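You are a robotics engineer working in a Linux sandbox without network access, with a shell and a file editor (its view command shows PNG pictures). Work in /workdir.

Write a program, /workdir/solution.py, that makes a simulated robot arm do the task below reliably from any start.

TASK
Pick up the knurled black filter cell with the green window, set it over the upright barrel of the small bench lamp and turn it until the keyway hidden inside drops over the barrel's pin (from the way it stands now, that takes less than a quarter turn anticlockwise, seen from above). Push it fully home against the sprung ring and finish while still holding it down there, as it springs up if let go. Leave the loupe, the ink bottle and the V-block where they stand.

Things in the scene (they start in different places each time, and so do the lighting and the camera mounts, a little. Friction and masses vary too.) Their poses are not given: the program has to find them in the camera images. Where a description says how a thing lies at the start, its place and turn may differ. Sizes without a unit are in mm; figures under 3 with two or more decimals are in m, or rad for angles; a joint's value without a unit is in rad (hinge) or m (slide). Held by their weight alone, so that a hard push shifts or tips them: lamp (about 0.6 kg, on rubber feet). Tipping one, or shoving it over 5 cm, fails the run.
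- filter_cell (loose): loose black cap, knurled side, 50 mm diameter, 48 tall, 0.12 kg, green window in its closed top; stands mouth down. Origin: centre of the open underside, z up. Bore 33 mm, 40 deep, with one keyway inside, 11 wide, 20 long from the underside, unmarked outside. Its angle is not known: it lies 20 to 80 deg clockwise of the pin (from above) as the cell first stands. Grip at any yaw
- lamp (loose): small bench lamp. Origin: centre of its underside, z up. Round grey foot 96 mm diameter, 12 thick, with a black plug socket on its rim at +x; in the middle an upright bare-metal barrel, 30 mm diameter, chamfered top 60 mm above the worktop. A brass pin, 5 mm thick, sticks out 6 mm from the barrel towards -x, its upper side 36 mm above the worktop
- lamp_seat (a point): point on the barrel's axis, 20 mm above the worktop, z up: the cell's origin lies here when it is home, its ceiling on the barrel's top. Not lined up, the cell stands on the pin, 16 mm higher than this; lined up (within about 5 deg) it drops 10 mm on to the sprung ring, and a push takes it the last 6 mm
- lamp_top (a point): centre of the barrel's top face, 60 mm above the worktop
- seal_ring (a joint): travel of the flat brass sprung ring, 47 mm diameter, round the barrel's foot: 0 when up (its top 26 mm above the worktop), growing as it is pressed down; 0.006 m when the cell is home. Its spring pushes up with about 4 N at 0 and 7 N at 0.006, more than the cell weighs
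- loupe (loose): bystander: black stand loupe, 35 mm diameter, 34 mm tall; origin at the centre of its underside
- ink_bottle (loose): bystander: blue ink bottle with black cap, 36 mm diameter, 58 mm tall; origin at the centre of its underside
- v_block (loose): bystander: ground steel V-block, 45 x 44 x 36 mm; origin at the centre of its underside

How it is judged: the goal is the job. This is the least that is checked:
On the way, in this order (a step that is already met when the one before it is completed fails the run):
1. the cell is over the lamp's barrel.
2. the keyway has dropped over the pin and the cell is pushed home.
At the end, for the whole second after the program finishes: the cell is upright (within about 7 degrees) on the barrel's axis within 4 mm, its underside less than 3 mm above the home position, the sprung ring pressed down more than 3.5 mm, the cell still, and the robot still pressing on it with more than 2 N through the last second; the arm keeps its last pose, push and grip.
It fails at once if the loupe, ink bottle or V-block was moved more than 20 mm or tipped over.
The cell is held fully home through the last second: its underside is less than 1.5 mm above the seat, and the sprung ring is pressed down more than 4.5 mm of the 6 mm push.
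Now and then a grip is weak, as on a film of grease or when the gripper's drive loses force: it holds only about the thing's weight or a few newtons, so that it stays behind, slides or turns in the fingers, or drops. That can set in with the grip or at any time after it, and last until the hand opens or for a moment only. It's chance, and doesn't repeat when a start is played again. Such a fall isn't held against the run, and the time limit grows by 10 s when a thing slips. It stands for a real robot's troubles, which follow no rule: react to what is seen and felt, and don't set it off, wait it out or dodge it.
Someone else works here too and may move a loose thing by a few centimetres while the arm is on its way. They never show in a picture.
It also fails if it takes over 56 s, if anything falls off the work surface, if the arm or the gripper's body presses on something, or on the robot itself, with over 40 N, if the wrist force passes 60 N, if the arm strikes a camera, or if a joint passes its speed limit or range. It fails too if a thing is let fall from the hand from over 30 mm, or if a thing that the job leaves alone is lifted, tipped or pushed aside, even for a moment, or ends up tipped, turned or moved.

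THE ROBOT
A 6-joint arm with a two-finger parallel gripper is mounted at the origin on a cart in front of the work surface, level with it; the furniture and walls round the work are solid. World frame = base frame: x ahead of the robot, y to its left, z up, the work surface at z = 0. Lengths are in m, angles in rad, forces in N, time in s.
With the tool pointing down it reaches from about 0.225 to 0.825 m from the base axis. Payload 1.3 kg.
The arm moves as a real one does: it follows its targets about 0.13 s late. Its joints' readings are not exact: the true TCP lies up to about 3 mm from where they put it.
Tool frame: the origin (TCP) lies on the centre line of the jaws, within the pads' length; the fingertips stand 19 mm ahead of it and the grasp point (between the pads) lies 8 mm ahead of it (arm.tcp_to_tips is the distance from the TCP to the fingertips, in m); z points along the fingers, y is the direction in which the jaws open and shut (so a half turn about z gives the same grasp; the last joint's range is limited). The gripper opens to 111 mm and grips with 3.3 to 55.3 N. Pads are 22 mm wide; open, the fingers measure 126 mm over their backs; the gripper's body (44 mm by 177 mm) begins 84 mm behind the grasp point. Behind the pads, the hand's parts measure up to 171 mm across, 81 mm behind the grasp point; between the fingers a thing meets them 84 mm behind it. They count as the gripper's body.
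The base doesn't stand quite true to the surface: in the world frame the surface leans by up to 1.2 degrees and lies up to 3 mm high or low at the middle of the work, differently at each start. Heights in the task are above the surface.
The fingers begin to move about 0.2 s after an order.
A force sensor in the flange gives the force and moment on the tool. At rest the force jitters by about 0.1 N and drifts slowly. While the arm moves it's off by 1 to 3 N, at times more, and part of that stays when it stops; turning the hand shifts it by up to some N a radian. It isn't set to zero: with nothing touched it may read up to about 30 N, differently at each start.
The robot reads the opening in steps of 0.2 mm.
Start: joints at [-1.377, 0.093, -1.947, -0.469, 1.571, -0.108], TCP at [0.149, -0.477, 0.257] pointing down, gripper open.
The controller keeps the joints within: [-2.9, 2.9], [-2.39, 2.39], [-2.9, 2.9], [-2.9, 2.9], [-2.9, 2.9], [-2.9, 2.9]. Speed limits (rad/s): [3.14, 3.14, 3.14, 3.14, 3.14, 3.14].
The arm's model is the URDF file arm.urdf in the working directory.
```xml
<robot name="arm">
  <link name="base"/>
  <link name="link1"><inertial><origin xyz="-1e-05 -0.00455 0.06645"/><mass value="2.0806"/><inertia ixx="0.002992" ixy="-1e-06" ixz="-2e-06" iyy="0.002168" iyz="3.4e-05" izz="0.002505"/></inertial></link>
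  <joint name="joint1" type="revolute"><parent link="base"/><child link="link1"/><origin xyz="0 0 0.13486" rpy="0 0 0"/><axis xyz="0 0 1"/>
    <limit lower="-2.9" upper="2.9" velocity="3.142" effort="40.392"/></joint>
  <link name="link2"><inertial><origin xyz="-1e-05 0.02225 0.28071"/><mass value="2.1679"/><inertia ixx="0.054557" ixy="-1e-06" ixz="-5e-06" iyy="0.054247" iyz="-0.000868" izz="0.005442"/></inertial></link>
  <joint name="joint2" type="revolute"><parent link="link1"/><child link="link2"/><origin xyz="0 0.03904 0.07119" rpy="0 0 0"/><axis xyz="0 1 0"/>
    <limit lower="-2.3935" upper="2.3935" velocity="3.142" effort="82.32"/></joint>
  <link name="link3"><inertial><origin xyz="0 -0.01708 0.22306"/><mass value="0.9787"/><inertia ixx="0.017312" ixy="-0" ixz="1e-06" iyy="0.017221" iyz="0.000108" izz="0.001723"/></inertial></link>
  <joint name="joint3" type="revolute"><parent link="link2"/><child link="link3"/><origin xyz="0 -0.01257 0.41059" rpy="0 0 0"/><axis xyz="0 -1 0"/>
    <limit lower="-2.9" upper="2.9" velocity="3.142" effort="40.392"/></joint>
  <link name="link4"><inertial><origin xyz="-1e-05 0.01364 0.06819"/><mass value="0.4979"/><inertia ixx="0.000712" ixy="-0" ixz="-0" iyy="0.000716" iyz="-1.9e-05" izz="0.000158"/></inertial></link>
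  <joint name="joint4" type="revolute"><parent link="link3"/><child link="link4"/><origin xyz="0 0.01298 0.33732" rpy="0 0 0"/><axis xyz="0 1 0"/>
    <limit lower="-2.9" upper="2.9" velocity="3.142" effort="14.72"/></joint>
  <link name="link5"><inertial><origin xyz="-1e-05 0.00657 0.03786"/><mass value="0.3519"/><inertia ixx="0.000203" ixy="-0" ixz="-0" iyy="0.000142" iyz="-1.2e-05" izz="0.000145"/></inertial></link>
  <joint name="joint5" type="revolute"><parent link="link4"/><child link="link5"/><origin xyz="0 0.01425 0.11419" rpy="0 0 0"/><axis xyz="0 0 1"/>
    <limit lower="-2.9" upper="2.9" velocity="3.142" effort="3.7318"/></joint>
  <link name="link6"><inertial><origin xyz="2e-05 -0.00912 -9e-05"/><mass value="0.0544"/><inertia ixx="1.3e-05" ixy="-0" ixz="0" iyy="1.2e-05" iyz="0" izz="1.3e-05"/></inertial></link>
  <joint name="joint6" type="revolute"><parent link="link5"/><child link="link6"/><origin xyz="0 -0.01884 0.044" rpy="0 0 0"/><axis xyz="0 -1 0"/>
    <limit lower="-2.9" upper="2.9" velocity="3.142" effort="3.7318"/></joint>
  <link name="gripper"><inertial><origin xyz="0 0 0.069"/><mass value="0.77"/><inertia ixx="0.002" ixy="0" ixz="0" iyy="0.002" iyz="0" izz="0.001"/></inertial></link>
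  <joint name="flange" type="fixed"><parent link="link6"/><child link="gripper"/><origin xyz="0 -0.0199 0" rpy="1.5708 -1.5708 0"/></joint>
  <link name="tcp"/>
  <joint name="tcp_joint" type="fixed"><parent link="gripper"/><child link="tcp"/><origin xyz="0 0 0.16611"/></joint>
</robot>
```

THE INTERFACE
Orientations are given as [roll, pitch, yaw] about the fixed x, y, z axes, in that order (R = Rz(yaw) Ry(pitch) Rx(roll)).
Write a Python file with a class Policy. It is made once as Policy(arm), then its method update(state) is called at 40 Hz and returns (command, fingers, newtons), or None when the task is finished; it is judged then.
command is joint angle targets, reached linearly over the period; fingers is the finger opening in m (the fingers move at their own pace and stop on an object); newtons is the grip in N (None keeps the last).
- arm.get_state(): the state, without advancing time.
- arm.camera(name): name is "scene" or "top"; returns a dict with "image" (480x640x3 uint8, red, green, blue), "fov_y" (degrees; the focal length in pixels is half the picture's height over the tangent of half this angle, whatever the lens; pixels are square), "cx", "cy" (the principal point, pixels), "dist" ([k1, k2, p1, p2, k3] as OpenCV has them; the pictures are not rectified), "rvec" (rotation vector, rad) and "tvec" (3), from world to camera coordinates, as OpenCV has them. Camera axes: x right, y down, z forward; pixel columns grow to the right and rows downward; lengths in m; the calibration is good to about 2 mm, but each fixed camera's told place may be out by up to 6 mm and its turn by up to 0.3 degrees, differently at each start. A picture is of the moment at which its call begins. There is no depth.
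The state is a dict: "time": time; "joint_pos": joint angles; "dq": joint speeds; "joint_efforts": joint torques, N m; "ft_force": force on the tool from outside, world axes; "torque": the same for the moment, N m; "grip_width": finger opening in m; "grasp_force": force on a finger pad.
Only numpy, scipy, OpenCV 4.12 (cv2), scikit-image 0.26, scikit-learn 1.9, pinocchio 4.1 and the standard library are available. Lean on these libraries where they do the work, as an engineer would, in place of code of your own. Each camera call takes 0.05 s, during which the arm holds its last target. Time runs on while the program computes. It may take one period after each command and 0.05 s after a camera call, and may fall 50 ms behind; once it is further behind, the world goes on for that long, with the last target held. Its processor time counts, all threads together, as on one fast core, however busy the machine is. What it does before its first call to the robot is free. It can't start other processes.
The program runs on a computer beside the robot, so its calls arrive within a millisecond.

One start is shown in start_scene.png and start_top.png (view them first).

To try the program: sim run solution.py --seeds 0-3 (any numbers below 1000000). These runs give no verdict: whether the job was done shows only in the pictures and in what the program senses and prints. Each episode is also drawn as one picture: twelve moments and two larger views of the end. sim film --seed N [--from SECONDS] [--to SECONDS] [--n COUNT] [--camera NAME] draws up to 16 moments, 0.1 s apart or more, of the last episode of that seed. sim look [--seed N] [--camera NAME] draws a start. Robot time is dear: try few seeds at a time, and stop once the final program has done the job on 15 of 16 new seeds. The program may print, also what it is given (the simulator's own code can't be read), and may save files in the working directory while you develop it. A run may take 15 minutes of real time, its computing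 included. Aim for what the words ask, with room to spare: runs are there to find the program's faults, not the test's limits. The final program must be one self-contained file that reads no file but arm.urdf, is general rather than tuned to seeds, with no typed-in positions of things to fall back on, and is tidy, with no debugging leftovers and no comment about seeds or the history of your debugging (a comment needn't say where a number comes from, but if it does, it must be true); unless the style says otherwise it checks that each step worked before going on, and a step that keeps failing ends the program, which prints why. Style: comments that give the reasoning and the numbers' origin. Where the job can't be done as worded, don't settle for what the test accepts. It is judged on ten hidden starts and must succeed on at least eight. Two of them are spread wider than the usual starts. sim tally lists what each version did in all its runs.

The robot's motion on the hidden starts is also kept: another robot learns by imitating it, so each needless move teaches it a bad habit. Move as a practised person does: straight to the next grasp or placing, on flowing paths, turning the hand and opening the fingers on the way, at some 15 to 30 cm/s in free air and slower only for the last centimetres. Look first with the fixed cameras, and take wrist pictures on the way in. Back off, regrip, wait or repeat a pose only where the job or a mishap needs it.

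View /workdir/start_scene.png

View /workdir/start_top.png

```bash
cd /workdir; ls -la; sim --help; sim run --help; sim look --help; sim film --help; nproc; python3 --version
```

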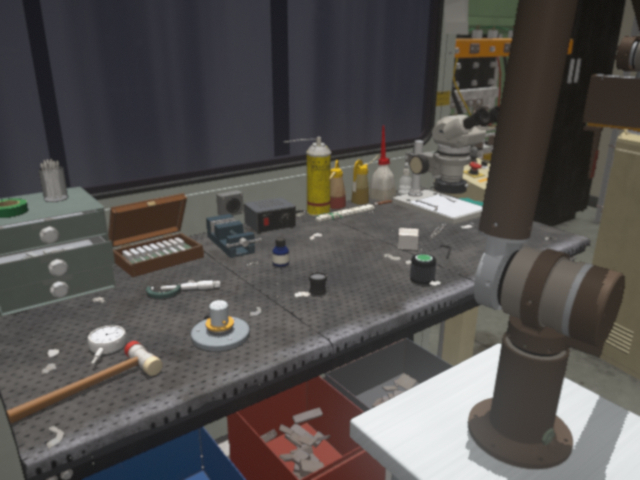

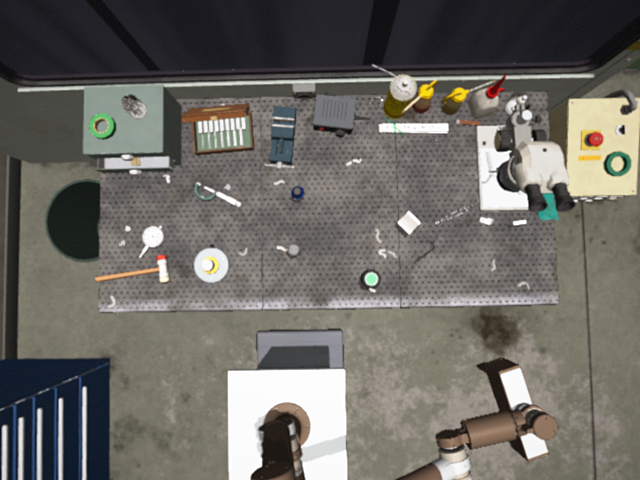

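```text
total 820
drwxr-xr-x  3 agent agent   4096 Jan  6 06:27 .
drwxr-xr-x 23 root  root    4096 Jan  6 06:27 ..
-rw-r--r--  1 agent agent   3042 Jan  1  1970 arm.urdf
drwxr-xr-x  2 agent agent   4096 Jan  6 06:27 pics
-rw-r--r--  1 agent agent 351411 Jan  1  1970 start_scene.png
-rw-r--r--  1 agent agent 469683 Jan  1  1970 start_top.png
usage: sim [-h] {run,look,film,tally} ...

positional arguments:
  {run,look,film,tally}

options:
  -h, --help            show this help message and exit
usage: sim run [-h] [--seeds SEEDS] [--film] program

positional arguments:
  program

options:
  -h, --help     show this help message and exit
  --seeds SEEDS
  --film
usage: sim look [-h] [--seed SEED] [--camera CAMERA]

options:
  -h, --help       show this help message and exit
  --seed SEED
  --camera CAMERA
usage: sim film [-h] [--seed SEED] [--from START] [--to STOP] [--n N]
                [--camera CAMERA]

options:
  -h, --help       show this help message and exit
  --seed SEED
  --from START
  --to STOP
  --n N
  --camera CAMERA
4
Python 3.13.15
```

```bash
cd /workdir; mkdir -p dev data; cat > dev/grab.py <<'E'
import numpy as np, pickle, time, os
class Policy:
    def __init__(s, arm):
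        s.arm=arm
        d={n:[arm.camera(n) for _ in range(2)] for n in ("scene","top")}
        st=arm.get_state()
        print(st, [a for a in dir(arm) if not a.startswith('_')], arm.tcp_to_tips)
        for n in d: print(n,{k:v for k,v in d[n][0].items() if k!='image'})
        i=len(os.listdir('data'))
        pickle.dump(d,open('data/s%03d.pkl'%i,'wb'))
    def update(s,st): return None
E
sim run dev/grab.py --seeds 0-0; ls data pics
```

```text
seed 0: ran (1.5 s)
  peaks (forces smoothed over 0.04 s; joint_speed as a share of its limit): {'wrist_N': 1.9, 'joint_speed': 0.02}
  printed:
    {'time': 0.2, 'joint_pos': array([-1.37465974,  0.10402162, -1.95397398, -0.45931934,  1.57087942,
           -0.10760367]), 'dq': array([ 0.00361148,  0.03596293, -0.04375394,  0.05805668, -0.00100161,
            0.0006322 ]), 'joint_efforts': array([-2.00166195e-02, -1.05286267e+01,  8.11481955e+00, -1.82191621e+00,
            1.35634589e-03, -2.35850053e-02]), 'ft_force': array([  8.64603216,  19.37132415, -32.03123122]), 'torque': array([ 0.61157885, -0.00522842,  0.17044619]), 'grasp_force': 0.0, 'grip_width': 0.11120200000000001} ['PlanningError', 'camera', 'get_state', 'tcp_to_tips'] 0.019
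    scene {'fov_y': 47.26973200572434, 'cx': 329.4842511918862, 'cy': 239.64057697137142, 'dist': array([-0.00906412,  0.        ,  0.        ,  0.        ,  0.        ]), 'rvec': array([ 0.94191832, -2.06038034,  1.35107158]), 'tvec': array([0.2262315 , 0.22835233, 0.72984807])}
    top {'fov_y': 51.48311431495206, 'cx': 317.62224970073856, 'cy': 234.088565645995, 'dist': array([-0.02758708,  0.        ,  0.        ,  0.        ,  0.        ]), 'rvec': array([ 2.18103532, -2.17597714,  0.0714681 ]), 'tvec': array([-0.08734003,  0.53353358,  1.34524337])}
1 run
data:
s000.pkl

pics:
```

```bash
cd /workdir; sim run dev/grab.py --seeds 1-11 | grep -E "seed|scene|top"; ls data pics; sim tally
```

```text
seed 1: ran (1.5 s)
    scene {'fov_y': 47.26973200572434, 'cx': 329.4842511918862, 'cy': 239.64057697137142, 'dist': array([-0.00906412,  0.        ,  0.        ,  0.        ,  0.        ]), 'rvec': array([ 1.01118473, -2.04303946,  1.35764851]), 'tvec': array([0.26087837, 0.24123094, 0.72588864])}
    top {'fov_y': 51.48311431495206, 'cx': 317.62224970073856, 'cy': 234.088565645995, 'dist': array([-0.02758708,  0.        ,  0.        ,  0.        ,  0.        ]), 'rvec': array([ 2.18655017, -2.22865082,  0.046079  ]), 'tvec': array([-0.09403171,  0.5020761 ,  1.35734676])}
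seed 2: ran (1.5 s)
    scene {'fov_y': 47.26973200572434, 'cx': 329.4842511918862, 'cy': 239.64057697137142, 'dist': array([-0.00906412,  0.        ,  0.        ,  0.        ,  0.        ]), 'rvec': array([ 0.98621426, -2.04851325,  1.3507324 ]), 'tvec': array([0.22411681, 0.23289039, 0.73331103])}
    top {'fov_y': 51.48311431495206, 'cx': 317.62224970073856, 'cy': 234.088565645995, 'dist': array([-0.02758708,  0.        ,  0.        ,  0.        ,  0.        ]), 'rvec': array([ 2.14110742, -2.20650889,  0.0633222 ]), 'tvec': array([-0.08285004,  0.52032678,  1.36743781])}
seed 3: ran (1.5 s)
    scene {'fov_y': 47.26973200572434, 'cx': 329.4842511918862, 'cy': 239.64057697137142, 'dist': array([-0.00906412,  0.        ,  0.        ,  0.        ,  0.        ]), 'rvec': array([ 1.00551793, -2.01292485,  1.37887474]), 'tvec': array([0.23902296, 0.23932919, 0.72647266])}
    top {'fov_y': 51.48311431495206, 'cx': 317.62224970073856, 'cy': 234.088565645995, 'dist': array([-0.02758708,  0.        ,  0.        ,  0.        ,  0.        ]), 'rvec': array([ 2.16326044, -2.19101555,  0.07594944]), 'tvec': array([-0.09269203,  0.51366911,  1.35754124])}
seed 4: ran (1.5 s)
    scene {'fov_y': 47.26973200572434, 'cx': 329.4842511918862, 'cy': 239.64057697137142, 'dist': array([-0.00906412,  0.        ,  0.        ,  0.        ,  0.        ]), 'rvec': array([ 1.0130807 , -2.06324861,  1.36434372]), 'tvec': array([0.24648751, 0.24932124, 0.74824697])}
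    top {'fov_y': 51.48311431495206, 'cx': 317.62224970073856, 'cy': 234.088565645995, 'dist': array([-0.02758708,  0.        ,  0.        ,  0.        ,  0.        ]), 'rvec': array([ 2.15727439, -2.22850698,  0.08458979]), 'tvec': array([-0.09052598,  0.54145519,  1.34007732])}
seed 5: ran (1.5 s)
    scene {'fov_y': 47.26973200572434, 'cx': 329.4842511918862, 'cy': 239.64057697137142, 'dist': array([-0.00906412,  0.        ,  0.        ,  0.        ,  0.        ]), 'rvec': array([ 0.96844303, -2.01646198,  1.36354448]), 'tvec': array([0.26390982, 0.24803822, 0.72768412])}
    top {'fov_y': 51.48311431495206, 'cx': 317.62224970073856, 'cy': 234.088565645995, 'dist': array([-0.02758708,  0.        ,  0.        ,  0.        ,  0.        ]), 'rvec': array([ 2.14988117, -2.19436731,  0.07504045]), 'tvec': array([-0.09130551,  0.52464502,  1.36172194])}
seed 6: ran (1.5 s)
    scene {'fov_y': 47.26973200572434, 'cx': 329.4842511918862, 'cy': 239.64057697137142, 'dist': array([-0.00906412,  0.        ,  0.        ,  0.        ,  0.        ]), 'rvec': array([ 0.97072426, -2.05821836,  1.35586443]), 'tvec': array([0.26373109, 0.25804103, 0.74285388])}
    top {'fov_y': 51.48311431495206, 'cx': 317.62224970073856, 'cy': 234.088565645995, 'dist': array([-0.02758708,  0.        ,  0.        ,  0.        ,  0.        ]), 'rvec': array([ 2.21517547, -2.16347092,  0.05320557]), 'tvec': array([-0.12071776,  0.51001187,  1.37897195])}
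seed 7: ran (1.5 s)
    scene {'fov_y': 47.26973200572434, 'cx': 329.4842511918862, 'cy': 239.64057697137142, 'dist': array([-0.00906412,  0.        ,  0.        ,  0.        ,  0.        ]), 'rvec': array([ 0.95375759, -2.00917787,  1.37134267]), 'tvec': array([0.23233006, 0.24231585, 0.72868748])}
    top {'fov_y': 51.48311431495206, 'cx': 317.62224970073856, 'cy': 234.088565645995, 'dist': array([-0.02758708,  0.        ,  0.        ,  0.        ,  0.        ]), 'rvec': array([ 2.17539596, -2.20964535,  0.08485788]), 'tvec': array([-0.11507768,  0.51122036,  1.33840154])}
seed 8: ran (1.5 s)
    scene {'fov_y': 47.26973200572434, 'cx': 329.4842511918862, 'cy': 239.64057697137142, 'dist': array([-0.00906412,  0.        ,  0.        ,  0.        ,  0.        ]), 'rvec': array([ 1.02249356, -2.0116335 ,  1.38635902]), 'tvec': array([0.23942348, 0.26267889, 0.74848328])}
    top {'fov_y': 51.48311431495206, 'cx': 317.62224970073856, 'cy': 234.088565645995, 'dist': array([-0.02758708,  0.        ,  0.        ,  0.        ,  0.        ]), 'rvec': array([ 2.15617128, -2.21807872,  0.10484867]), 'tvec': array([-0.09472779,  0.52924273,  1.35271314])}
seed 9: ran (1.5 s)
    scene {'fov_y': 47.26973200572434, 'cx': 329.4842511918862, 'cy': 239.64057697137142, 'dist': array([-0.00906412,  0.        ,  0.        ,  0.        ,  0.        ]), 'rvec': array([ 0.95488188, -2.04777039,  1.41441633]), 'tvec': array([0.23190207, 0.24457024, 0.74999066])}
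    top {'fov_y': 51.48311431495206, 'cx': 317.62224970073856, 'cy': 234.088565645995, 'dist': array([-0.02758708,  0.        ,  0.        ,  0.        ,  0.        ]), 'rvec': array([ 2.19186594, -2.17021973,  0.07356129]), 'tvec': array([-0.08735181,  0.52418247,  1.36350173])}
seed 10: ran (1.5 s)
    scene {'fov_y': 47.26973200572434, 'cx': 329.4842511918862, 'cy': 239.64057697137142, 'dist': array([-0.00906412,  0.        ,  0.        ,  0.        ,  0.        ]), 'rvec': array([ 1.03231831, -2.0285691 ,  1.37892725]), 'tvec': array([0.2349926 , 0.24672292, 0.74569236])}
    top {'fov_y': 51.48311431495206, 'cx': 317.62224970073856, 'cy': 234.088565645995, 'dist': array([-0.02758708,  0.        ,  0.        ,  0.        ,  0.        ]), 'rvec': array([ 2.16385467, -2.22792634,  0.06700184]), 'tvec': array([-0.1045253 ,  0.51911692,  1.37930152])}
seed 11: ran (1.5 s)
    scene {'fov_y': 47.26973200572434, 'cx': 329.4842511918862, 'cy': 239.64057697137142, 'dist': array([-0.00906412,  0.        ,  0.        ,  0.        ,  0.        ]), 'rvec': array([ 1.0269676 , -2.02266341,  1.38052517]), 'tvec': array([0.23929817, 0.23599296, 0.75298925])}
    top {'fov_y': 51.48311431495206, 'cx': 317.62224970073856, 'cy': 234.088565645995, 'dist': array([-0.02758708,  0.        ,  0.        ,  0.        ,  0.        ]), 'rvec': array([ 2.18354409, -2.16104354,  0.11689311]), 'tvec': array([-0.10184902,  0.53273568,  1.31982177])}
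data:
s000.pkl
s001.pkl
s002.pkl
s003.pkl
s004.pkl
s005.pkl
s006.pkl
s007.pkl
s008.pkl
s009.pkl
s010.pkl
s011.pkl

pics:
version 1, dev/grab.py: 12 runs, on seeds 0-11; peak wrist force 2 N, highest fall 0 mm, largest shift of a thing to be left alone 0 mm
The program as it stands hasn't run.
```

```bash
cd /workdir; cat > dev/mont.py <<'E'
import pickle,cv2,numpy as np
for n,box,sc in (("top",(90,80,570,320),1.3),("scene",(0,150,560,420),1.1)):
    ims=[]
    for i in range(12):
        d=pickle.load(open('data/s%03d.pkl'%i,'rb'))
        im=d[n][0]['image'][box[1]:box[3],box[0]:box[2],::-1]
        ims.append(cv2.resize(im,None,fx=sc,fy=sc,interpolation=cv2.INTER_CUBIC))
        R=cv2.Rodrigues(d[n][0]['rvec'])[0]
        if i<3: print(n,-R.T@d[n][0]['tvec'], (d[n][0]['image'].astype(float)-d[n][1]['image']).std())
    cv2.imwrite('pics/m_%s.png'%n,np.vstack([np.hstack(ims[k:k+3]) for k in range(0,12,3)]))
E
python3 dev/mont.py
```

View /workdir/pics/m_top.png

View /workdir/pics/m_scene.png

```text
top [ 0.43128809 -0.09925744  1.38061748] 2.4024885707826
top [ 0.4533383  -0.09307497  1.37445772] 2.0039504750738724
top [ 0.40441318 -0.11056256  1.39269232] 1.8769384063861447
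scene [-0.31861447  0.5348431   0.49842888] 0.9566946814782374
scene [-0.29437933  0.55927839  0.50369901] 0.9523220731298279
scene [-0.32368209  0.54888764  0.48592718] 0.834640054589298
```

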